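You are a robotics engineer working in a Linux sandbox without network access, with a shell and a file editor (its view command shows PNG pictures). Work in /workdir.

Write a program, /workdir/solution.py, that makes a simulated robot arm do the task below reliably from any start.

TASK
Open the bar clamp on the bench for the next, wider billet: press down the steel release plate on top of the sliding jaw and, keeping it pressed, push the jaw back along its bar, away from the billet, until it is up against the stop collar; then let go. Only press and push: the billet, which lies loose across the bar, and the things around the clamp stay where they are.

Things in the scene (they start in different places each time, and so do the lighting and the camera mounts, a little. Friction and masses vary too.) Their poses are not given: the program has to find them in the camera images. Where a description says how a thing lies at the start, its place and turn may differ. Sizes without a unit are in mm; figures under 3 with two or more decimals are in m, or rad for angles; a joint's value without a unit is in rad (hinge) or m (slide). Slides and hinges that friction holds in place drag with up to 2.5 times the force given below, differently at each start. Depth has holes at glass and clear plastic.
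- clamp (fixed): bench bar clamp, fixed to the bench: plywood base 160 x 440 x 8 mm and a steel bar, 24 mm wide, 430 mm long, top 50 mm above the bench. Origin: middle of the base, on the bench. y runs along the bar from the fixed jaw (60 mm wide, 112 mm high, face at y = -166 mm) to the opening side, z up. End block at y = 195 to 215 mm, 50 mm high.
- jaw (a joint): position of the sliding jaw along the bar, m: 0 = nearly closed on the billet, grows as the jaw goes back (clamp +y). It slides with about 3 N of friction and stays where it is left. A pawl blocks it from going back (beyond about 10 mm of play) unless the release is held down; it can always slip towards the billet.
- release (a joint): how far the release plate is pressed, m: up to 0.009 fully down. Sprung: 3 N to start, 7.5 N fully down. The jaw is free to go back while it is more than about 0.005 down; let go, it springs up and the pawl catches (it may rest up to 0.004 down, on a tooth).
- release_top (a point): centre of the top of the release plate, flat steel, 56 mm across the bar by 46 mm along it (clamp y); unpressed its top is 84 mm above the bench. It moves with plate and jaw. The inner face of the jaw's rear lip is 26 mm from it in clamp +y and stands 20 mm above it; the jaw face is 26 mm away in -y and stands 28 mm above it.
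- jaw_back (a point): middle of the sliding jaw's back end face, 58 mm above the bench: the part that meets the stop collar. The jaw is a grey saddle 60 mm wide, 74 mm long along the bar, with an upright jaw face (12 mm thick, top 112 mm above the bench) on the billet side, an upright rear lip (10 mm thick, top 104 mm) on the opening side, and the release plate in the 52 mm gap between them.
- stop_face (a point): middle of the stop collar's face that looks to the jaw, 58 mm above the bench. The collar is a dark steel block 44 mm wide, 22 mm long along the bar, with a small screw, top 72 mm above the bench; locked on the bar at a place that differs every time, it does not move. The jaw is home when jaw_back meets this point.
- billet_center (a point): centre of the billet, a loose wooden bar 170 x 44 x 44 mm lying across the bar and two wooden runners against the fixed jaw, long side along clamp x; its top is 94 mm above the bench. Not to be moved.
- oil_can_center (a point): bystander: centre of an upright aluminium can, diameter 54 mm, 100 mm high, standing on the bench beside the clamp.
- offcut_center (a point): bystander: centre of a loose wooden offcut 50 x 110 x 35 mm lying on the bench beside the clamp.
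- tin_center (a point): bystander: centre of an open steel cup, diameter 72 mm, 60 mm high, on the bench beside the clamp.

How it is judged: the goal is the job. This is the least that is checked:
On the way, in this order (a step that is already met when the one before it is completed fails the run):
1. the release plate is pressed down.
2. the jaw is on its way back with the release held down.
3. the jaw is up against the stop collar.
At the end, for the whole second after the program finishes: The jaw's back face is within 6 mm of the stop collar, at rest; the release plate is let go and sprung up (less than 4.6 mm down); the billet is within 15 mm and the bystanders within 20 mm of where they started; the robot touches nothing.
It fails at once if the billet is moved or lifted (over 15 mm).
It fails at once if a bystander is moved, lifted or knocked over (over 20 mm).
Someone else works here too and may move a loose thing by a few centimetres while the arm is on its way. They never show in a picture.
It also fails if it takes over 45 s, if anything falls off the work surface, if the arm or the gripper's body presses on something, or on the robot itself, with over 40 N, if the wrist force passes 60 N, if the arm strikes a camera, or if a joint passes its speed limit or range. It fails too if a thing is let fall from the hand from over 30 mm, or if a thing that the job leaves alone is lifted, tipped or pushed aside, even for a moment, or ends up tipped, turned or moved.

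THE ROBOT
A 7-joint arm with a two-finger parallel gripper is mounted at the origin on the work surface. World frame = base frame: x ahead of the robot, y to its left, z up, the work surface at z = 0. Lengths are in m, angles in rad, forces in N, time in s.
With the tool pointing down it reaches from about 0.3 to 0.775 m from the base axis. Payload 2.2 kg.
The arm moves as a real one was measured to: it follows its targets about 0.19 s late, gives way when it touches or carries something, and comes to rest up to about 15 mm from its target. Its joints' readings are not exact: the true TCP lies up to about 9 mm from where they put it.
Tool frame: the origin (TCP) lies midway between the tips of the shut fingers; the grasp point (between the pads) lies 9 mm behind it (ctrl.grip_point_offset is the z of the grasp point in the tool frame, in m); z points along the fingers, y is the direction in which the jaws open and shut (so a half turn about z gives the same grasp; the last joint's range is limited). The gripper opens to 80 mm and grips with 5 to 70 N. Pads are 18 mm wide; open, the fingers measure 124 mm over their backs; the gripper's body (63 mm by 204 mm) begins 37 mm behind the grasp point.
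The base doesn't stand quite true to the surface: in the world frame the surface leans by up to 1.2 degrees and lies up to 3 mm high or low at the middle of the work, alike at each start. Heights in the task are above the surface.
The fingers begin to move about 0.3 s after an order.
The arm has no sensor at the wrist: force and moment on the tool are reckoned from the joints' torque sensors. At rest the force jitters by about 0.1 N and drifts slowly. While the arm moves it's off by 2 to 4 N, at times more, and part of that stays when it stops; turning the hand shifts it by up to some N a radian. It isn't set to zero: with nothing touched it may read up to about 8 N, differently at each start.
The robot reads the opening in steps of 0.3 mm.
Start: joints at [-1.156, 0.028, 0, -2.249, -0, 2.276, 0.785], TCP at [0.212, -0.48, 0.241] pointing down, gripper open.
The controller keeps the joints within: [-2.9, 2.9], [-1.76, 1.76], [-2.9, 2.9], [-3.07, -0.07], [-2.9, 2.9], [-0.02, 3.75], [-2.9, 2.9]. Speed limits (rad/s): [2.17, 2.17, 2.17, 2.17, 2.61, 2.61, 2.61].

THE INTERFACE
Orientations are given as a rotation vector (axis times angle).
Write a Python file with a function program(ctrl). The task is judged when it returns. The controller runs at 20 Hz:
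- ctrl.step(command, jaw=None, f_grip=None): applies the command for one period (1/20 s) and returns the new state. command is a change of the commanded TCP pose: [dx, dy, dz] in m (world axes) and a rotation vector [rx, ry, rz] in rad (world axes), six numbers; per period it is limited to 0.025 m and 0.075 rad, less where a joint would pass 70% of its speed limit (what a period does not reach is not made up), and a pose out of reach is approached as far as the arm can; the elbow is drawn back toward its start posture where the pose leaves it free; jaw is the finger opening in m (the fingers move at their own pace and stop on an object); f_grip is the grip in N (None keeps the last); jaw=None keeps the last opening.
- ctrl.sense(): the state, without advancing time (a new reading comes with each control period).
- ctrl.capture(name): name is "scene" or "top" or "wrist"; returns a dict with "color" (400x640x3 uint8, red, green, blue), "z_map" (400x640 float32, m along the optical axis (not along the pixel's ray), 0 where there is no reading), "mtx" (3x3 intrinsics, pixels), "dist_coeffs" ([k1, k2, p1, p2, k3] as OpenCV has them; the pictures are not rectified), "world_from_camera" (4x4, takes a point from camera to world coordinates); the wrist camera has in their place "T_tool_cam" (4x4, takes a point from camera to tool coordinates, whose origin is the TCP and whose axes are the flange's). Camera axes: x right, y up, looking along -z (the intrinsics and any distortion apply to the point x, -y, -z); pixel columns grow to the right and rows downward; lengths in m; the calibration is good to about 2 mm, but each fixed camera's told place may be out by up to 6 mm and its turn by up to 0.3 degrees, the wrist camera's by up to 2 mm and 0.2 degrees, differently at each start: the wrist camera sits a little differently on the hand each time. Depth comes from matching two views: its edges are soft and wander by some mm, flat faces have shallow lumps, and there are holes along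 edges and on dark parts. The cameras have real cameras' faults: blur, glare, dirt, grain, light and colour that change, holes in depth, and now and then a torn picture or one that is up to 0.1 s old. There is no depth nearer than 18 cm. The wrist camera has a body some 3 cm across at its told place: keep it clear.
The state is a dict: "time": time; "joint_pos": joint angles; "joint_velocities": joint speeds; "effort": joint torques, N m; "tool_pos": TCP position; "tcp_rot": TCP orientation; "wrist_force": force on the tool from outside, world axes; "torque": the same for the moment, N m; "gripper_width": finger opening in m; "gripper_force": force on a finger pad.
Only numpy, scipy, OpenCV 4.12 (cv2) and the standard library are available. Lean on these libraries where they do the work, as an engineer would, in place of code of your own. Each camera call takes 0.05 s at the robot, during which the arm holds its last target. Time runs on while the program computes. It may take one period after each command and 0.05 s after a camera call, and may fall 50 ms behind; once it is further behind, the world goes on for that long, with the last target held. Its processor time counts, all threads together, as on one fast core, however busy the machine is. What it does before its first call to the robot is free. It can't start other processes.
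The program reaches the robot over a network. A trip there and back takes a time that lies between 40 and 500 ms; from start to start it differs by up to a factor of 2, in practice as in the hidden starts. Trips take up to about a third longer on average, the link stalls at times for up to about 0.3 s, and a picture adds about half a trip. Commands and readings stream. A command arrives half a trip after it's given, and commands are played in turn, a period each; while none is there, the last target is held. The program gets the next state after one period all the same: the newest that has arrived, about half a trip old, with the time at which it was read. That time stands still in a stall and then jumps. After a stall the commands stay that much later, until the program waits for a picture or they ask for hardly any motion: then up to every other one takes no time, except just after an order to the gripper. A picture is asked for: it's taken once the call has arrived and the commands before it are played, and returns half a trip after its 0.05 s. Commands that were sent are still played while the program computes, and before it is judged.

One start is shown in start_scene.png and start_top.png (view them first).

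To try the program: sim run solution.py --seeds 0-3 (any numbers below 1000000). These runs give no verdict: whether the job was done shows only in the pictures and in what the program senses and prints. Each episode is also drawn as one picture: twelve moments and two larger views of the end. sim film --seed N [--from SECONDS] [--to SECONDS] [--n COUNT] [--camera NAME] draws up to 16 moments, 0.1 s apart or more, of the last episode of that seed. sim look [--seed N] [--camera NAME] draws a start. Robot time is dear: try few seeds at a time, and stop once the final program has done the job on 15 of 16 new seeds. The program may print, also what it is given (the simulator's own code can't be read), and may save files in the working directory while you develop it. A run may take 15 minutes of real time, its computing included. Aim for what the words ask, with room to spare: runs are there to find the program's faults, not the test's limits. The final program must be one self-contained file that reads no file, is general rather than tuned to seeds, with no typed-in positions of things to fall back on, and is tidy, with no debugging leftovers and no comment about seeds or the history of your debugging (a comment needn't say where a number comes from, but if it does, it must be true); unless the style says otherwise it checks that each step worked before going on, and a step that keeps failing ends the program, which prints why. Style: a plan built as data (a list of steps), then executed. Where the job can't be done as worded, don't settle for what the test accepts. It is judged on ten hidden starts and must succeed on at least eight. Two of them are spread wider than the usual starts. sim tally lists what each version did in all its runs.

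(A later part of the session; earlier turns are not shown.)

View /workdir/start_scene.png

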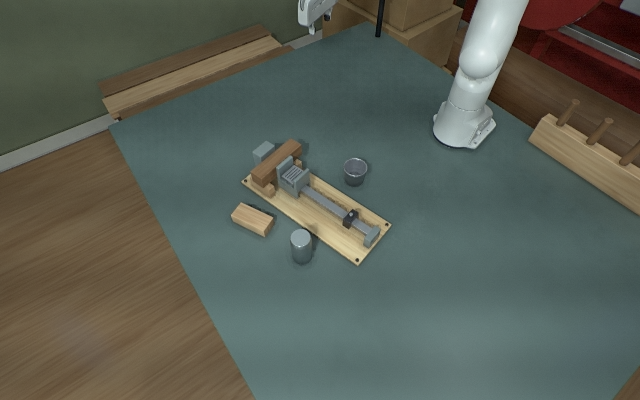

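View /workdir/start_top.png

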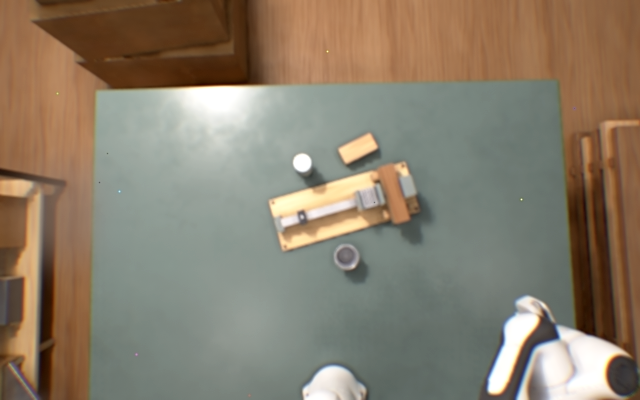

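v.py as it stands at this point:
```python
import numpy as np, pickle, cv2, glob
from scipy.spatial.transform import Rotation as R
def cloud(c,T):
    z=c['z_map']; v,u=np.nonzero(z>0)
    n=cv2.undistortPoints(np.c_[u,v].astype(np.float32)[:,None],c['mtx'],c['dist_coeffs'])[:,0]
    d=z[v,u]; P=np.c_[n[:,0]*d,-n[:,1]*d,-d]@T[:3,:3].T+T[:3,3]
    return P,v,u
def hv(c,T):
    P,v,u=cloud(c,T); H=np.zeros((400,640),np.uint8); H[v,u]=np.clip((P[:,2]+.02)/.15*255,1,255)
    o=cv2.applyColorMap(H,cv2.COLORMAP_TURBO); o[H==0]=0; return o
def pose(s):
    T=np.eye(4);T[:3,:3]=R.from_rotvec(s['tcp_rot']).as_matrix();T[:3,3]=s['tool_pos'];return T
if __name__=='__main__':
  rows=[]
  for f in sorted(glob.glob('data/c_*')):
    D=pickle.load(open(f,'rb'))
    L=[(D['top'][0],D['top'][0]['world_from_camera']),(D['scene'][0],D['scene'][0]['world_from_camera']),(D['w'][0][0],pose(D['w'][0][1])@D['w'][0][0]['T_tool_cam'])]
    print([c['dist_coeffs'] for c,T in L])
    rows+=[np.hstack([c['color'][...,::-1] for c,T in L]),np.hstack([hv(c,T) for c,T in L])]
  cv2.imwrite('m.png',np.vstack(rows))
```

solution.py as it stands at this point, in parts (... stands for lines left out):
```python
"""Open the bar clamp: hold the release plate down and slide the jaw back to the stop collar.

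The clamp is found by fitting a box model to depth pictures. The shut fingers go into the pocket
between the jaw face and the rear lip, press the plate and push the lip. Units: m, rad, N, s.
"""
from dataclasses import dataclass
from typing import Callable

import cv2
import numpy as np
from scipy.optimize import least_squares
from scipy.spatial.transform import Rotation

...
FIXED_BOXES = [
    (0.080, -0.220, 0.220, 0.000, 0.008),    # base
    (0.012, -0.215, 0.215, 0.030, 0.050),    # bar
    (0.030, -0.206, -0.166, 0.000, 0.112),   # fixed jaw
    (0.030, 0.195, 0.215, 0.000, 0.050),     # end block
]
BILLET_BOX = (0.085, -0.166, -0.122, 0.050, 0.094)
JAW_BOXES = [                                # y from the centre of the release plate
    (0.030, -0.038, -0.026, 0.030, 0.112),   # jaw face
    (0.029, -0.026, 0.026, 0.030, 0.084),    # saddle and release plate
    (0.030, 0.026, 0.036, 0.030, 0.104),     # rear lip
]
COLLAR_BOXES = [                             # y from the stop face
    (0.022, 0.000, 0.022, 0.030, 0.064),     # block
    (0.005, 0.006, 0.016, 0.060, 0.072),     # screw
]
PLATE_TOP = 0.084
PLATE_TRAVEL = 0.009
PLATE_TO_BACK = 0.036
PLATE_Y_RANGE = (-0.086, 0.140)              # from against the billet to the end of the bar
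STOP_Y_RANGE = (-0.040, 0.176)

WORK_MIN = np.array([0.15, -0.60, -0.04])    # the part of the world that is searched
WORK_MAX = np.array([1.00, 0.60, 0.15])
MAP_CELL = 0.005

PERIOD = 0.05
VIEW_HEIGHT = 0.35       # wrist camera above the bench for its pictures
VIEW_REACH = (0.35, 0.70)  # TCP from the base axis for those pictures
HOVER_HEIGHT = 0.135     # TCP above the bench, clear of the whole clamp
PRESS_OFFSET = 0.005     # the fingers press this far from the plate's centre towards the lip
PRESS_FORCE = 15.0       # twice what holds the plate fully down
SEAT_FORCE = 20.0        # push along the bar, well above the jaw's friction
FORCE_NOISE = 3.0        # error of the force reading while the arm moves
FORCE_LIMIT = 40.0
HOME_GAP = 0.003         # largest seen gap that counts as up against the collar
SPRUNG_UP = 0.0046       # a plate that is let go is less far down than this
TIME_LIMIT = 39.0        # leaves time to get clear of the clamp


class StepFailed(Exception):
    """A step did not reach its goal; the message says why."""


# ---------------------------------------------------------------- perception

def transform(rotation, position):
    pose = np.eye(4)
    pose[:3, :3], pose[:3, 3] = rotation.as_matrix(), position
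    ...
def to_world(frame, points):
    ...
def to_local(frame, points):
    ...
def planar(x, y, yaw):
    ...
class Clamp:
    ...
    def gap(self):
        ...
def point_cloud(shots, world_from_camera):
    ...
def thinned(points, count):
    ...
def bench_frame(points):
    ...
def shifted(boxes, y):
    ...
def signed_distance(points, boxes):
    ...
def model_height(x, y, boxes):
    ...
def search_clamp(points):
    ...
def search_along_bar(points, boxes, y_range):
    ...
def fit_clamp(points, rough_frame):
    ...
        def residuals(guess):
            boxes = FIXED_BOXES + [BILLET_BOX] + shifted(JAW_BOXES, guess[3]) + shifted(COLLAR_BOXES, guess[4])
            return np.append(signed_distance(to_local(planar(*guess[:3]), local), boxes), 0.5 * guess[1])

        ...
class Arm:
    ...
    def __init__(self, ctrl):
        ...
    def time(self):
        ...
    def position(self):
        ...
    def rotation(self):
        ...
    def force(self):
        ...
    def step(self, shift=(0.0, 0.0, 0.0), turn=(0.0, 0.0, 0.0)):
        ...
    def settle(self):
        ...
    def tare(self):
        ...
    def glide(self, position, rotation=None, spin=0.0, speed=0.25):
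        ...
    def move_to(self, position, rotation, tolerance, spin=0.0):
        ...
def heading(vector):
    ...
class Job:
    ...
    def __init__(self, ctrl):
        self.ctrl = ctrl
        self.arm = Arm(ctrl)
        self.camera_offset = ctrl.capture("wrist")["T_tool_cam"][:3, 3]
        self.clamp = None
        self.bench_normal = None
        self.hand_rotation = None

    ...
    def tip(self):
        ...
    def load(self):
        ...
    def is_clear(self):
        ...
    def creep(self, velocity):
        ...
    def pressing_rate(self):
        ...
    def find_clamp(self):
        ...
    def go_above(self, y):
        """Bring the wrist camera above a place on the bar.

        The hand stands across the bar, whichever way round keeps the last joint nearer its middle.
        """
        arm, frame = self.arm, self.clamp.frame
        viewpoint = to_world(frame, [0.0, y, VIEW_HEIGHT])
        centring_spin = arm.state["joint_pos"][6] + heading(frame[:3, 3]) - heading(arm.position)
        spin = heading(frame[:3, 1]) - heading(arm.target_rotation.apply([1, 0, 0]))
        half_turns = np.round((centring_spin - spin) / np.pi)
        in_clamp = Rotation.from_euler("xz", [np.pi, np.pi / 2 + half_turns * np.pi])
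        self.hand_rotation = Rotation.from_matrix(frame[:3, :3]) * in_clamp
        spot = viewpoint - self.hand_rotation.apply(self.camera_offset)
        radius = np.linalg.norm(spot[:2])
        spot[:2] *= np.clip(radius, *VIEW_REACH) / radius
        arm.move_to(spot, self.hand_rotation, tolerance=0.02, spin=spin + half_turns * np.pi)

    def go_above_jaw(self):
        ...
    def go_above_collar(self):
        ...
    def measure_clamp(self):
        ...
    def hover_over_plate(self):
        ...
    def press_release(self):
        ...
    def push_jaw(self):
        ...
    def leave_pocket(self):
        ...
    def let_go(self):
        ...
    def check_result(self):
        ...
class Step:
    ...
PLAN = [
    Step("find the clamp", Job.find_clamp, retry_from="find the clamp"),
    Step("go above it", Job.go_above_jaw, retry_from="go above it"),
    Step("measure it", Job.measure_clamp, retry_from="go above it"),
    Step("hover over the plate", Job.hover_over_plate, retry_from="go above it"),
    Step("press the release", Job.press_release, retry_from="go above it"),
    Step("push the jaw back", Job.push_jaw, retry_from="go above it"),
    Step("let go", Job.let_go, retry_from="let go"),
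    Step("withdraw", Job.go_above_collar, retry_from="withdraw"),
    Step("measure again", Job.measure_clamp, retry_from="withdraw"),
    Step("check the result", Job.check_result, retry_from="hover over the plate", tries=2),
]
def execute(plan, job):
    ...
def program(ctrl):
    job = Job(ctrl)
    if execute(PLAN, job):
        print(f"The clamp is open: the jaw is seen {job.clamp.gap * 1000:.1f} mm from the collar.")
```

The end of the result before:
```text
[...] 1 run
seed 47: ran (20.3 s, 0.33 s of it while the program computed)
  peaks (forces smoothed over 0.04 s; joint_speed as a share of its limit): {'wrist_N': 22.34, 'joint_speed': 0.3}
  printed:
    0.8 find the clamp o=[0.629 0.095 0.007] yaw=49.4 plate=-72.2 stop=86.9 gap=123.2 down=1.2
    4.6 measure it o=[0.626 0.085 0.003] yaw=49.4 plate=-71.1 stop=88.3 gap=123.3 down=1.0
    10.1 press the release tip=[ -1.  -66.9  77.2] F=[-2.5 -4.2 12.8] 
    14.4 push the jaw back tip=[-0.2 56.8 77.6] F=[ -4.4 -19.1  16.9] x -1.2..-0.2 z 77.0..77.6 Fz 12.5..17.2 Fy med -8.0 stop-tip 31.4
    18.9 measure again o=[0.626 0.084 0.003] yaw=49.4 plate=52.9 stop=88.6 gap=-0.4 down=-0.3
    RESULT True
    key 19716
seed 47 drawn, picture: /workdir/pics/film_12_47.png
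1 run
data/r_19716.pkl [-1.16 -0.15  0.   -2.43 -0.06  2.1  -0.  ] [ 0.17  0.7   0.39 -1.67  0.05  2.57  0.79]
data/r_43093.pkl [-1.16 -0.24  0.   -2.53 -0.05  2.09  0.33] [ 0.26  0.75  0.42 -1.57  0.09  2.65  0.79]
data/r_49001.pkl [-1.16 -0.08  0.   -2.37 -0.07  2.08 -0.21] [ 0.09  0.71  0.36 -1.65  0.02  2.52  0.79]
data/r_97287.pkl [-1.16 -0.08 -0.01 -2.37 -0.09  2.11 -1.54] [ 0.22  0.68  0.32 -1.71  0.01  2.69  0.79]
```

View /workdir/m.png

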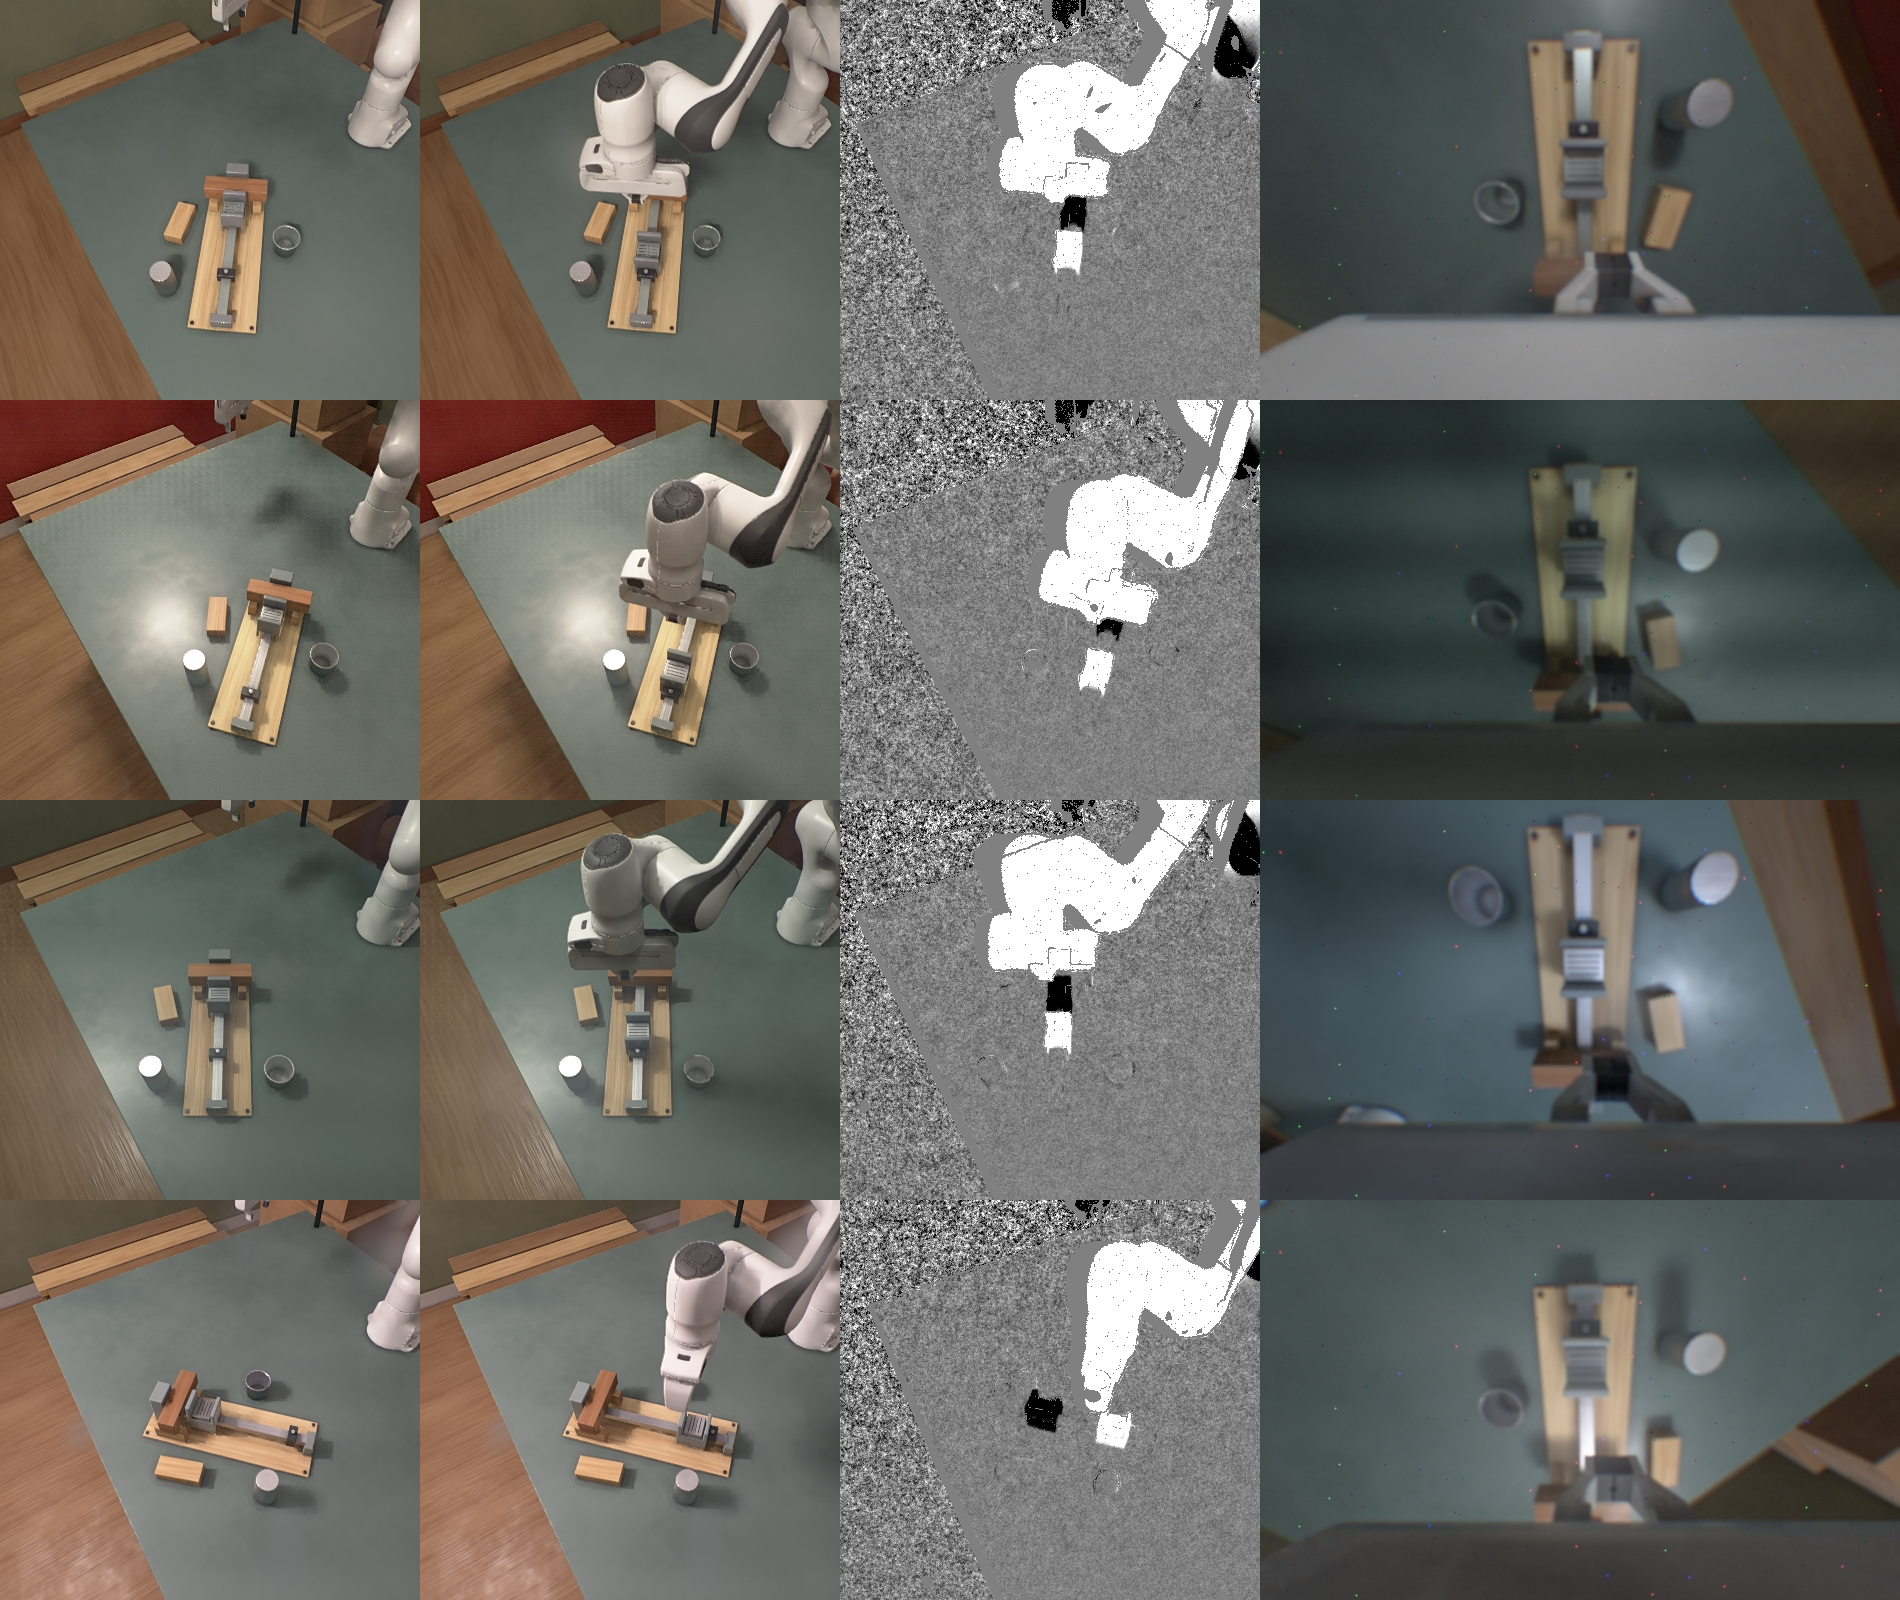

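```bash
cd /workdir; python3 - <<'E'
s=open('solution.py').read()
def rep(a,b):
    global s
    assert s.count(a)==1,a
    s=s.replace(a,b)
rep("from typing import","from itertools import cycle\nfrom typing import")
rep("[0.0, y, VIEW_HEIGHT]","[next(self.view_sides), y, VIEW_HEIGHT]")
rep("        self.clamp = None\n","        self.view_sides = cycle(VIEW_SIDES)\n        self.clamp = None\n")
a=s.index("PERIOD = 0.05"); b=s.index("\n\nclass StepFailed")
s=s[:a]+'''PERIOD = 0.05
VIEW_HEIGHT = 0.35                # wrist camera above the bench for its pictures
VIEW_REACH = (0.35, 0.70)         # TCP from the base axis for those pictures
VIEW_SIDES = (0.0, 0.03, -0.03)   # each look is from another side, so that depth holes fall elsewhere
HOVER_HEIGHT = 0.135              # TCP above the bench, clear of the whole clamp
PRESS_OFFSET = 0.005              # the fingers press this far from the plate's centre towards the lip
PRESS_FORCE = 15.0                # twice what holds the plate fully down
SEAT_FORCE = 20.0                 # push along the bar, well above the jaw's friction
FORCE_NOISE = 3.0                 # error of the force reading while the arm moves
FORCE_LIMIT = 40.0
HOME_GAP = 0.003                  # largest seen gap that counts as up against the collar
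SPRUNG_UP = 0.0046                # a plate that is let go is less far down than this
TIME_LIMIT = 39.0                 # leaves time to get clear of the clamp
'''+s[b:]
rep('''            return np.append(signed''','''            # The last term holds the frame in place along the bar when neither end is in view.
            return np.append(signed''')
rep('''mm from the collar.")''','''mm from the collar, "
              f"the plate {job.clamp.plate_down * 1000:.1f} mm down.")''')
open('solution.py','w').write(s)
E
cat > mg.py <<'E'
from solution import *
import pickle,glob
from v import pose
for f in sorted(glob.glob('data/r_*')+glob.glob('old/r_*')):
    L,C,CL=pickle.load(open(f,'rb')); out=[]
    T=[c for n,c,s in C if n=='top']; W=[(c,s) for n,c,s in C if n=='wrist'][-6:]
    sets=[('top',point_cloud(T,T[0]['world_from_camera']),None)]
    if C[0][0]=='scene': sets.append(('scene',point_cloud([C[0][1]],C[0][1]['world_from_camera']),None))
    for k in (0,3): sets.append(('w',point_cloud([c for c,s in W[k:k+3]],pose(W[k][1])@W[k][0]['T_tool_cam']),CL[0][0]))
    for n,P,fr in sets:
        c=fit_clamp(P,search_clamp(P) if fr is None else fr); l=to_local(c.frame,P); x,y,z=l.T
        l=thinned(l[(abs(x)<.05)&(abs(y)<.23)&(z>.035)],3000); u=l[l[:,2]>.058]
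        out.append(f"{n}: gap {c.gap*1e3:.1f} n={[(abs(signed_distance(u,b))<.004).sum().item() for b in (shifted(JAW_BOXES,c.plate_y),shifted(COLLAR_BOXES,c.stop_y))]}")
    print(*out,sep=' | ')
E
python3 mg.py
cat solution.py > inj.py; cat >> inj.py <<'E'
_n={'m':0,'p':0}
def _m(j):
    _n['m']+=1
    if _n['m']==1: raise StepFailed('injected')
    Job.measure_clamp(j)
def _p(j):
    _n['p']+=1
    if _n['p']>1: return Job.push_jaw(j)
    y=j.tip[1]+j.clamp.gap-.025
    while j.tip[1]<y: j.creep([0,.04,j.pressing_rate()])
PLAN[2]=Step(PLAN[2].name,_m,PLAN[2].retry_from); PLAN[5]=Step(PLAN[5].name,_p,PLAN[5].retry_from)
E
cat dbg_tail.py >> inj.py; sim run inj.py --seeds 12
```

```bash
cd /workdir; sed -n '175,460p' solution.py
```

```text
top: gap 123.2 n=[493, 76] | scene: gap 122.3 n=[737, 138] | w: gap 123.3 n=[1067, 292] | w: gap -0.4 n=[1368, 276]
top: gap 159.6 n=[497, 78] | scene: gap 158.2 n=[769, 151] | w: gap 158.7 n=[1040, 325] | w: gap -0.3 n=[1533, 319]
top: gap 110.0 n=[456, 74] | scene: gap 106.7 n=[784, 133] | w: gap 107.1 n=[1010, 271] | w: gap -1.0 n=[1230, 229]
top: gap 182.9 n=[524, 71] | scene: gap 182.3 n=[719, 103] | w: gap 181.3 n=[1031, 365] | w: gap -0.5 n=[1731, 321]
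top: gap 109.7 n=[467, 92] | w: gap 109.3 n=[959, 262] | w: gap -0.5 n=[1220, 227]
top: gap 181.9 n=[462, 85] | w: gap 182.6 n=[991, 366] | w: gap -0.2 n=[1704, 319]
top: gap 132.0 n=[465, 68] | w: gap 130.1 n=[1080, 321] | w: gap 0.8 n=[1378, 296]
top: gap 164.3 n=[528, 61] | w: gap 164.7 n=[980, 305] | w: gap 0.2 n=[1549, 298]
top: gap 174.1 n=[496, 78] | w: gap 174.8 n=[1034, 319] | w: gap -0.3 n=[1609, 308]
top: gap 179.0 n=[469, 87] | w: gap 177.9 n=[885, 407] | w: gap -1.2 n=[1519, 182]
seed 12: ran (33.51 s, 0.38 s of it while the program computed)
  peaks (forces smoothed over 0.04 s; joint_speed as a share of its limit): {'wrist_N': 24.25, 'joint_speed': 0.36}
  printed:
    0.7 find the clamp o=[ 0.46   0.198 -0.002] yaw=81.0 plate=-79.3 stop=81.7 gap=125.0 down=0.3
    4.6 measure it o=[ 0.46   0.198 -0.002] yaw=81.0 plate=-79.3 stop=81.7 gap=125.0 down=0.3
    Step 'measure it' failed: injected.
    6.1 measure it o=[0.462 0.192 0.006] yaw=81.3 plate=-79.8 stop=79.4 gap=123.2 down=0.4
    11.2 press the release tip=[ -1.  -75.1  73.6] F=[-4.7 -2.3 13. ] 
    14.1 push the jaw back tip=[-1.  23.9 73.4] F=[-4.6 -5.9 15.8] x -1.2..-1.0 z 73.4..73.7 Fz 10.8..15.9 Fy med -5.8 stop-tip 55.5
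    18.3 measure again o=[0.464 0.191 0.006] yaw=81.4 plate=32.1 stop=80.5 gap=12.4 down=0.3
    Step 'check the result' failed: the jaw is 12.4 mm from the collar.
    24.2 press the release tip=[-1.3 36.3 73.9] F=[-4.5 -4.  12.9] 
    27.5 push the jaw back tip=[ 1.1 63.  73.7] F=[ -3.5 -18.7  15.7] x -1.5..1.1 z 73.7..73.9 Fz 12.7..17.0 Fy med -12.4 stop-tip 17.5
    32.1 measure again o=[0.462 0.191 0.006] yaw=81.0 plate=44.4 stop=80.3 gap=-0.1 down=-0.1
    RESULT True
    key 69375
seed 12 drawn, picture: /workdir/pics/film_13_12.png
1 run
```

```text
        x, y, z = local.T
        local = thinned(local[(np.abs(x) < 0.05) & (np.abs(y) < 0.23) & (z > 0.035)], 3000)
        above_bar = local[(local[:, 2] > 0.060) & (local[:, 1] > BILLET_BOX[2])]
        plate_y = search_along_bar(above_bar, JAW_BOXES, PLATE_Y_RANGE)
        behind_jaw = above_bar[above_bar[:, 1] > plate_y + PLATE_TO_BACK + 0.006]
        stop_y = search_along_bar(behind_jaw, COLLAR_BOXES, STOP_Y_RANGE)

        def residuals(guess):
            boxes = FIXED_BOXES + [BILLET_BOX] + shifted(JAW_BOXES, guess[3]) + shifted(COLLAR_BOXES, guess[4])
            # The last term holds the frame in place along the bar when neither end is in view.
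            return np.append(signed_distance(to_local(planar(*guess[:3]), local), boxes), 0.5 * guess[1])

        fit = least_squares(residuals, [0.0, 0.0, 0.0, plate_y, stop_y], loss="cauchy", f_scale=0.002,
                            x_scale=[1, 1, 8, 1, 1], ftol=1e-4, max_nfev=25).x
        frame, local = frame @ planar(*fit[:3]), to_local(planar(*fit[:3]), local)
    plate_y, stop_y = fit[3:]
    upper = local[local[:, 2] > 0.058]
    for name, boxes, needed in [("sliding jaw", shifted(JAW_BOXES, plate_y), 150),
                                ("stop collar", shifted(COLLAR_BOXES, stop_y), 30)]:
        if np.sum(np.abs(signed_distance(upper, boxes)) < 0.004) < needed:
            raise StepFailed(f"the {name} is not seen")
    on_plate = upper[np.all(np.abs(upper[:, :2] - [0.0, plate_y]) < 0.018, axis=1)]
    if len(on_plate) < 10:
        raise StepFailed("the release plate is not seen")
    return Clamp(frame, plate_y, stop_y, PLATE_TOP - np.median(on_plate[:, 2]))


# ---------------------------------------------------------------- motion

class Arm:
    """Keeps track of the commanded pose, which the controller only takes changes of."""

    def __init__(self, ctrl):
        self.ctrl = ctrl
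        self.state = ctrl.sense()
        self.target_position = self.position
        self.target_rotation = self.rotation
        self.force_bias = np.array(self.state["wrist_force"])

    @property
    def time(self):
        return self.state["time"]

    @property
    def position(self):
        return np.array(self.state["tool_pos"])

    @property
    def rotation(self):
        return Rotation.from_rotvec(self.state["tcp_rot"])

    @property
    def force(self):
        return self.state["wrist_force"] - self.force_bias

    def step(self, shift=(0.0, 0.0, 0.0), turn=(0.0, 0.0, 0.0)):
        self.state = self.ctrl.step([*shift, *turn], jaw=0.0, f_grip=40.0)
        self.target_position = self.target_position + shift
        self.target_rotation = Rotation.from_rotvec(turn) * self.target_rotation

    def settle(self):
        """Wait until fresh readings show the arm at rest."""
        track = []
        for _ in range(40):
            self.step()
            track.append((self.time, self.position))
            then, there = track[max(len(track) - 4, 0)]
            if len(track) >= 8 and self.time - then > 0.1 and np.linalg.norm(self.position - there) < 0.0005:
                return

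    def tare(self):
        readings = []
        for _ in range(4):
            self.step()
            readings.append(self.state["wrist_force"])
        self.force_bias = np.mean(readings, axis=0)

    def glide(self, position, rotation=None, spin=0.0, speed=0.25):
        """Move the target smoothly to a pose, getting there by a turn of `spin` about the vertical."""
        start, start_rotation = self.target_position, self.target_rotation
        spun = Rotation.from_euler("z", spin) * start_rotation
        rest = np.zeros(3) if rotation is None else (spun.inv() * rotation).as_rotvec()
        duration = max(np.linalg.norm(position - start) / speed, (abs(spin) + np.linalg.norm(rest)) / 0.8, 0.3)
        for t in np.linspace(0, 1, int(duration / PERIOD) + 2)[1:]:
            share = t * t * (3 - 2 * t)
            now = Rotation.from_euler("z", share * spin) * start_rotation * Rotation.from_rotvec(share * rest)
            self.step(start + share * (position - start) - self.target_position,
                      (now * self.target_rotation.inv()).as_rotvec())

    def move_to(self, position, rotation, tolerance, spin=0.0):
        """Go to a pose in free space and trim away the distance by which the arm stops short."""
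        self.glide(position, rotation, spin)
        self.settle()
        for _ in range(3):
            if np.linalg.norm(position - self.position) < tolerance:
                return
            self.glide(self.target_position + np.clip(position - self.position, -0.02, 0.02))
            self.settle()
        miss = np.linalg.norm(position - self.position)
        if miss > 2 * tolerance:
            raise StepFailed(f"the arm stops {miss * 1000:.0f} mm from its goal")


def heading(vector):
    return np.arctan2(vector[1], vector[0])


# ---------------------------------------------------------------- the job

class Job:
    """The actions of the plan and what they know about the clamp."""

    def __init__(self, ctrl):
        self.ctrl = ctrl
        self.arm = Arm(ctrl)
        self.camera_offset = ctrl.capture("wrist")["T_tool_cam"][:3, 3]
        self.view_sides = cycle(VIEW_SIDES)
        self.clamp = None
        self.bench_normal = None
        self.hand_rotation = None

    @property
    def tip(self):
        """The TCP in the clamp frame."""
        return to_local(self.clamp.frame, self.arm.position)

    @property
    def load(self):
        """The force on the fingers in the clamp frame."""
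        return self.arm.force @ self.clamp.frame[:3, :3]

    @property
    def is_clear(self):
        """Whether the fingers are higher than every part of the clamp."""
        return self.clamp is None or self.tip[2] > HOVER_HEIGHT - 0.01

    def creep(self, velocity):
        """One guarded period of motion at a velocity given in the clamp frame."""
        self.arm.step(self.clamp.frame[:3, :3] @ velocity * PERIOD)
        if np.linalg.norm(self.load) > FORCE_LIMIT:
            raise StepFailed(f"the force on the fingers passed {FORCE_LIMIT:.0f} N")
        if self.arm.time > TIME_LIMIT:
            raise StepFailed("time is up")

    def pressing_rate(self):
        """The upward speed that brings the force on the plate to PRESS_FORCE."""
        return np.clip(0.002 * (self.load[2] - PRESS_FORCE), -0.02, 0.02)

    def find_clamp(self):
        """Locate the clamp with the first fixed camera that shows it well."""
        reasons = []
        for camera in ("top", "scene"):
            shots = [self.ctrl.capture(camera) for _ in range(3)]
            try:
                points = point_cloud(shots, shots[0]["world_from_camera"])
                self.clamp = fit_clamp(points, search_clamp(points))
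                self.bench_normal = self.clamp.frame[:3, 2]
                return
            except StepFailed as reason:
                reasons.append(f"{camera} camera: {reason}")
        raise StepFailed("; ".join(reasons))

    def go_above(self, y):
        """Bring the wrist camera above a place on the bar.

        The hand stands across the bar, whichever way round keeps the last joint nearer its middle.
        """
        arm, frame = self.arm, self.clamp.frame
        viewpoint = to_world(frame, [next(self.view_sides), y, VIEW_HEIGHT])
        centring_spin = arm.state["joint_pos"][6] + heading(frame[:3, 3]) - heading(arm.position)
        spin = heading(frame[:3, 1]) - heading(arm.target_rotation.apply([1, 0, 0]))
        half_turns = np.round((centring_spin - spin) / np.pi)
        in_clamp = Rotation.from_euler("xz", [np.pi, np.pi / 2 + half_turns * np.pi])
        self.hand_rotation = Rotation.from_matrix(frame[:3, :3]) * in_clamp
        spot = viewpoint - self.hand_rotation.apply(self.camera_offset)
        radius = np.linalg.norm(spot[:2])
        spot[:2] *= np.clip(radius, *VIEW_REACH) / radius
        arm.move_to(spot, self.hand_rotation, tolerance=0.02, spin=spin + half_turns * np.pi)

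    def go_above_jaw(self):
        self.go_above(self.clamp.plate_y + PLATE_TO_BACK + 0.4 * self.clamp.gap)

    def go_above_collar(self):
        self.go_above(self.clamp.stop_y + 0.01)

    def measure_clamp(self):
        """Fit the clamp as the wrist camera sees it, so that the arm's own position error cancels."""
        shots = [self.ctrl.capture("wrist") for _ in range(3)]
        self.arm.step()
        tcp = self.arm.position
        points = point_cloud(shots, transform(self.arm.rotation, tcp) @ shots[0]["T_tool_cam"])
        # The joint readings misjudge the hand's tilt: turn the points about the TCP until the bench agrees.
        tilt = Rotation.from_rotvec(np.cross(bench_frame(points)[:3, 2], self.bench_normal))
        self.clamp = fit_clamp(tilt.apply(points - tcp) + tcp, self.clamp.frame)

    def hover_over_plate(self):
        spot = to_world(self.clamp.frame, [0.0, self.clamp.plate_y + PRESS_OFFSET, HOVER_HEIGHT])
        self.arm.move_to(spot, self.hand_rotation, tolerance=0.003)
        if self.arm.state["gripper_width"] > 0.005:
            raise StepFailed("the fingers are not shut")
        self.arm.tare()

    def press_release(self):
        """Lower the fingers into the pocket until the plate is fully down."""
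        aim = np.array([0.0, self.clamp.plate_y + PRESS_OFFSET])
        for _ in range(int(8.0 / PERIOD)):
            above_plate = self.tip[2] - PLATE_TOP
            if self.load[2] > 0.85 * PRESS_FORCE:
                if above_plate > -0.003:
                    raise StepFailed(f"the fingers are stopped {above_plate * 1000:+.0f} mm from the plate's top")
                return
            if above_plate < -PLATE_TRAVEL - 0.008:
                raise StepFailed("the fingers missed the plate")
            rate = -0.035 if above_plate > 0.015 and self.load[2] < 5.0 else self.pressing_rate()
            # Friction holds the fingers once they are on the plate, so they are steered only above it.
            steering = aim - self.tip[:2] if above_plate > 0.004 else np.zeros(2)
            self.creep([*steering, rate])
        raise StepFailed("the plate does not push back")

    def push_jaw(self):
        """Keep the plate down and push along the bar until the jaw stands still under SEAT_FORCE."""
        home = self.tip[1] + self.clamp.gap   # where the fingers end up unless they slip towards the lip
        track = []
        for _ in range(int(15.0 / PERIOD)):
            y, push = self.tip[1], -self.load[1]
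            if not track or self.arm.time > track[-1][0]:
                track.append((self.arm.time, y, push))
            recent = np.array(track[-8:])
            if len(recent) == 8 and np.ptp(recent[:, 1]) < 0.001 and recent[:, 2].min() > 0.8 * SEAT_FORCE:
                if y < home - 0.008:
                    raise StepFailed(f"the jaw is stuck {(home - y) * 1000:.0f} mm or more before the collar")
                return
            if y > self.clamp.stop_y or abs(self.tip[0]) > 0.022:
                raise StepFailed("the fingers have left the jaw")
            top_speed = min(np.clip(1.5 * (home - y), 0.02, 0.05), 0.005 * len(track))
            side_load = self.load[0] - np.clip(self.load[0], -FORCE_NOISE, FORCE_NOISE)
            self.creep([0.001 * side_load,   # the bar guides the fingers: give way sideways
                        np.clip(0.004 * (SEAT_FORCE - push), -0.02, top_speed),
                        self.pressing_rate()])
        raise StepFailed("the jaw does not come to a stop")

    def leave_pocket(self):
        """Ease off the push, then rise straight up."""
        frame = self.clamp.frame
        x, y, _ = self.tip
        _, target_y, target_z = to_local(frame, self.arm.target_position)
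        y += 0.2 * (target_y - y)
        self.arm.glide(to_world(frame, [x, y, target_z]), speed=0.03)
        self.arm.glide(to_world(frame, [x, y, HOVER_HEIGHT + 0.02]), speed=0.07)
        self.arm.settle()

    def let_go(self):
        self.leave_pocket()
        if not self.is_clear:
            raise StepFailed("the fingers are not clear of the jaw")

    def check_result(self):
        if self.clamp.gap > HOME_GAP:
            raise StepFailed(f"the jaw is {self.clamp.gap * 1000:.1f} mm from the collar")
        if self.clamp.plate_down > SPRUNG_UP:
            raise StepFailed(f"the release plate is still {self.clamp.plate_down * 1000:.1f} mm down")


@dataclass(frozen=True)
class Step:
    name: str
    action: Callable[[Job], None]
    retry_from: str   # the step to go back to when this one fails
    tries: int = 3


PLAN = [
    Step("find the clamp", Job.find_clamp, retry_from="find the clamp"),
    Step("go above it", Job.go_above_jaw, retry_from="go above it"),
    Step("measure it", Job.measure_clamp, retry_from="go above it"),
    Step("hover over the plate", Job.hover_over_plate, retry_from="go above it"),
    Step("press the release", Job.press_release, retry_from="go above it"),
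    Step("push the jaw back", Job.push_jaw, retry_from="go above it"),
    Step("let go", Job.let_go, retry_from="let go"),
    Step("withdraw", Job.go_above_collar, retry_from="withdraw"),
    Step("measure again", Job.measure_clamp, retry_from="withdraw"),
    Step("check the result", Job.check_result, retry_from="hover over the plate", tries=2),
]


def execute(plan, job):
```

```bash
cd /workdir; sim run solution.py --seeds 1000-1007
```

```text
seed 1000: ran (21.65 s, 0.19 s of it while the program computed)
  peaks (forces smoothed over 0.04 s; joint_speed as a share of its limit): {'wrist_N': 23.69, 'joint_speed': 0.3}
  printed:
    The clamp is open: the jaw is seen -0.1 mm from the collar, the plate 0.6 mm down.
seed 1001: ran (22.91 s, 0.17 s of it while the program computed)
  peaks (forces smoothed over 0.04 s; joint_speed as a share of its limit): {'wrist_N': 21.31, 'joint_speed': 0.42}
  printed:
    The clamp is open: the jaw is seen 1.0 mm from the collar, the plate 0.0 mm down.
seed 1002: ran (22.79 s, 0.24 s of it while the program computed)
  peaks (forces smoothed over 0.04 s; joint_speed as a share of its limit): {'wrist_N': 23.19, 'joint_speed': 0.33}
  printed:
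    The clamp is open: the jaw is seen 0.1 mm from the collar, the plate -0.3 mm down.
seed 1003: ran (23.5 s, 0.23 s of it while the program computed)
  peaks (forces smoothed over 0.04 s; joint_speed as a share of its limit): {'wrist_N': 23.22, 'joint_speed': 0.34}
  printed:
    The clamp is open: the jaw is seen 0.3 mm from the collar, the plate 1.5 mm down.
seed 1004: ran (23.97 s, 0.28 s of it while the program computed)
  peaks (forces smoothed over 0.04 s; joint_speed as a share of its limit): {'wrist_N': 22.49, 'joint_speed': 0.38}
  printed:
    The clamp is open: the jaw is seen 0.4 mm from the collar, the plate 1.4 mm down.
seed 1005: ran (23.63 s, 0.26 s of it while the program computed)
  peaks (forces smoothed over 0.04 s; joint_speed as a share of its limit): {'wrist_N': 22.21, 'joint_speed': 0.31}
  printed:
    The clamp is open: the jaw is seen -0.6 mm from the collar, the plate 0.2 mm down.
seed 1006: ran (22.79 s, 0.17 s of it while the program computed)
  peaks (forces smoothed over 0.04 s; joint_speed as a share of its limit): {'wrist_N': 22.97, 'joint_speed': 0.29}
  printed:
    The clamp is open: the jaw is seen 0.7 mm from the collar, the plate -0.1 mm down.
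seed 1007: ran (21.72 s, 0.3 s of it while the program computed)
  peaks (forces smoothed over 0.04 s; joint_speed as a share of its limit): {'wrist_N': 23.24, 'joint_speed': 0.35}
  printed:
    The clamp is open: the jaw is seen 0.4 mm from the collar, the plate -0.2 mm down.
seed 1000 drawn, picture: /workdir/pics/film_21_1000.png
seed 1001 drawn, picture: /workdir/pics/film_21_1001.png
seed 1002 drawn, picture: /workdir/pics/film_21_1002.png
seed 1003 drawn, picture: /workdir/pics/film_21_1003.png
seed 1004 drawn, picture: /workdir/pics/film_21_1004.png
seed 1005 drawn, picture: /workdir/pics/film_21_1005.png
seed 1006 drawn, picture: /workdir/pics/film_21_1006.png
seed 1007 drawn, picture: /workdir/pics/film_21_1007.png
8 run
```

```bash
cd /workdir; sim run solution.py --seeds 1008-1015 | grep -v drawn; sim tally; python3 -c "
import cv2,glob,numpy as np
T=[]
for s in range(1000,1016):
    I=cv2.imread(glob.glob(f'pics/film_*_{s}.png')[0])
    T.append(cv2.putText(np.hstack([I[:225,:300],I[450:675,900:],cv2.resize(I[675:1020,70:530],(300,225),interpolation=cv2.INTER_AREA)]),str(s),(5,215),0,.7,(0,255,255),2))
cv2.imwrite('m.png',np.vstack([np.hstack(T[i:i+2]) for i in range(0,16,2)]))"
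```

View /workdir/m.png

```text
seed 1008: ran (23.77 s, 0.28 s of it while the program computed)
  peaks (forces smoothed over 0.04 s; joint_speed as a share of its limit): {'wrist_N': 23.23, 'joint_speed': 0.32}
  printed:
    The clamp is open: the jaw is seen 1.2 mm from the collar, the plate 1.0 mm down.
seed 1009: ran (23.82 s, 0.28 s of it while the program computed)
  peaks (forces smoothed over 0.04 s; joint_speed as a share of its limit): {'wrist_N': 22.35, 'joint_speed': 0.32}
  printed:
    The clamp is open: the jaw is seen -1.0 mm from the collar, the plate 2.0 mm down.
seed 1010: ran (24.57 s, 0.3 s of it while the program computed)
  peaks (forces smoothed over 0.04 s; joint_speed as a share of its limit): {'wrist_N': 21.84, 'joint_speed': 0.49}
  printed:
    The clamp is open: the jaw is seen -0.9 mm from the collar, the plate 1.0 mm down.
seed 1011: ran (20.88 s, 0.31 s of it while the program computed)
  peaks (forces smoothed over 0.04 s; joint_speed as a share of its limit): {'wrist_N': 23.01, 'joint_speed': 0.35}
  printed:
    The clamp is open: the jaw is seen -0.7 mm from the collar, the plate 1.4 mm down.
seed 1012: ran (23.71 s, 0.3 s of it while the program computed)
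  peaks (forces smoothed over 0.04 s; joint_speed as a share of its limit): {'wrist_N': 23.18, 'joint_speed': 0.38}
  printed:
    The clamp is open: the jaw is seen -0.6 mm from the collar, the plate 0.2 mm down.
seed 1013: ran (22.5 s, 0.3 s of it while the program computed)
  peaks (forces smoothed over 0.04 s; joint_speed as a share of its limit): {'wrist_N': 22.59, 'joint_speed': 0.29}
  printed:
    The clamp is open: the jaw is seen -0.3 mm from the collar, the plate -0.2 mm down.
seed 1014: ran (22.76 s, 0.24 s of it while the program computed)
  peaks (forces smoothed over 0.04 s; joint_speed as a share of its limit): {'wrist_N': 21.27, 'joint_speed': 0.39}
  printed:
    The clamp is open: the jaw is seen -0.3 mm from the collar, the plate -0.1 mm down.
seed 1015: ran (22.29 s, 0.23 s of it while the program computed)
  peaks (forces smoothed over 0.04 s; joint_speed as a share of its limit): {'wrist_N': 23.9, 'joint_speed': 0.29}
  printed:
    The clamp is open: the jaw is seen 0.3 mm from the collar, the plate 2.6 mm down.
8 run
version 1, collect.py: 2 runs, on seeds 1,11; peak wrist force 1 N, highest fall 0 mm, largest shift of a thing to be left alone 0 mm
version 2, dbg.py: 1 runs, on seeds 0; peak wrist force 23 N, highest fall 0 mm, largest shift of a thing to be left alone 0 mm
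version 3, dbg.py: 5 runs, on seeds 1-2,9-11; peak wrist force 25 N, highest fall 0 mm, largest shift of a thing to be left alone 0 mm
version 4, dbg.py: 4 runs, on seeds 15,19,42,47; peak wrist force 24 N, highest fall 0 mm, largest shift of a thing to be left alone 0 mm
version 5, inj.py: 1 runs, on seeds 12; peak wrist force 24 N, highest fall 0 mm, largest shift of a thing to be left alone 0 mm
version 6, solution.py as it stands: 16 runs, on seeds 1000-1015; peak wrist force 24 N, highest fall 0 mm, largest shift of a thing to be left alone 0 mm
```

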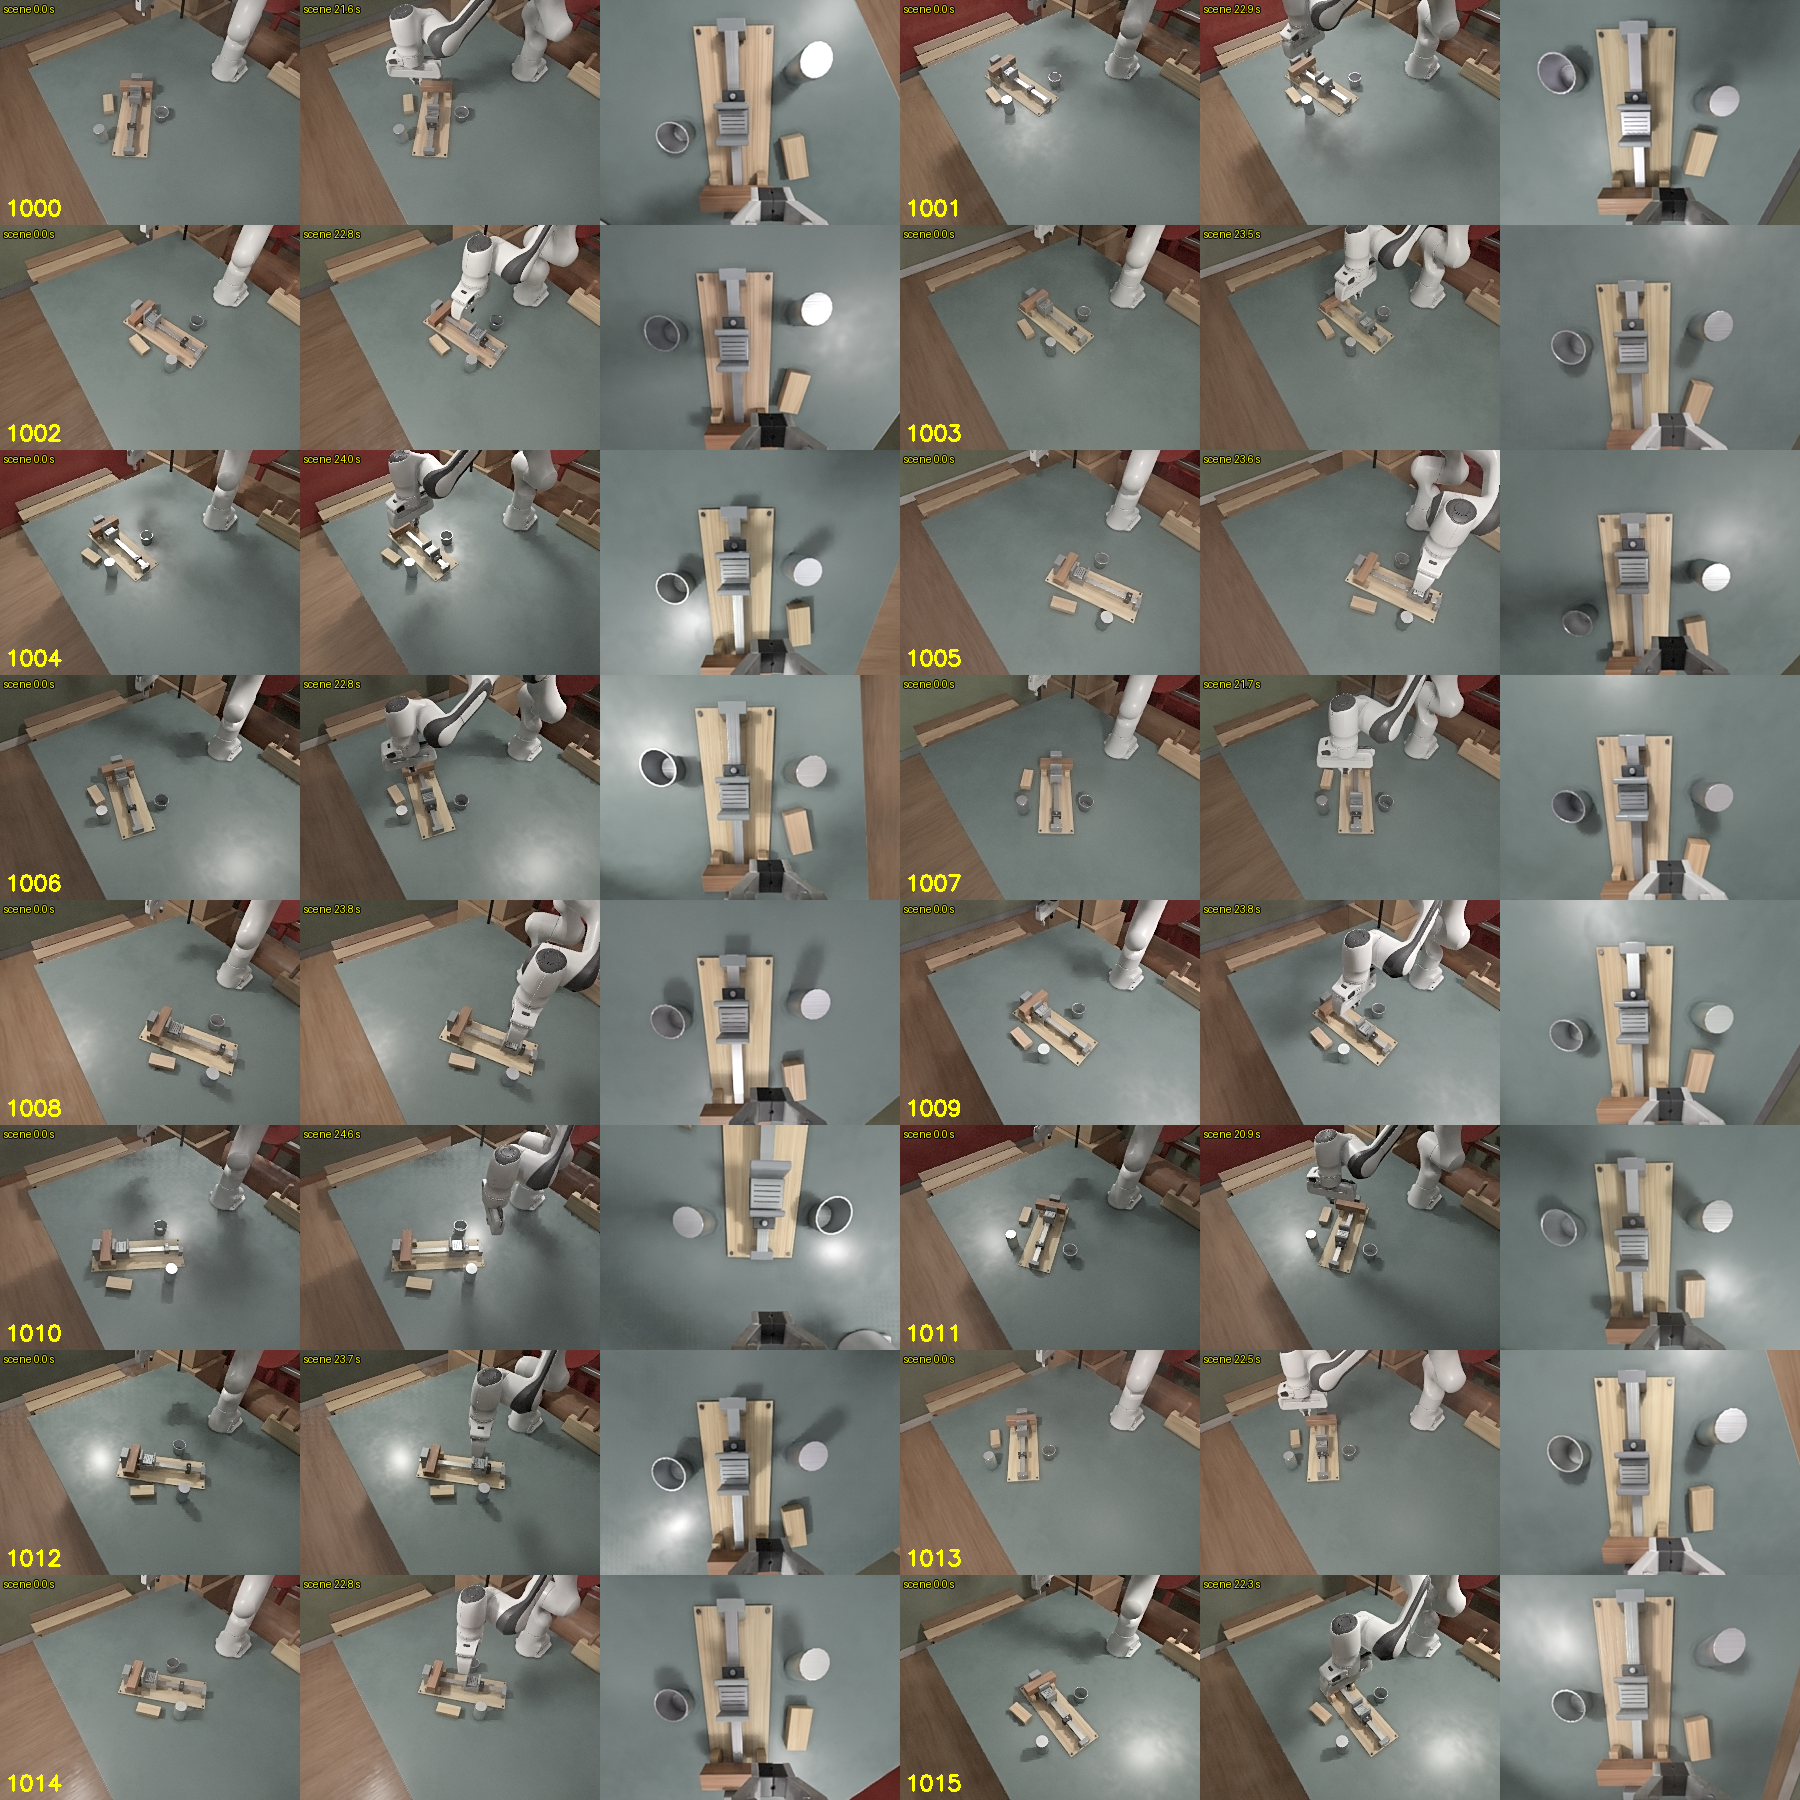

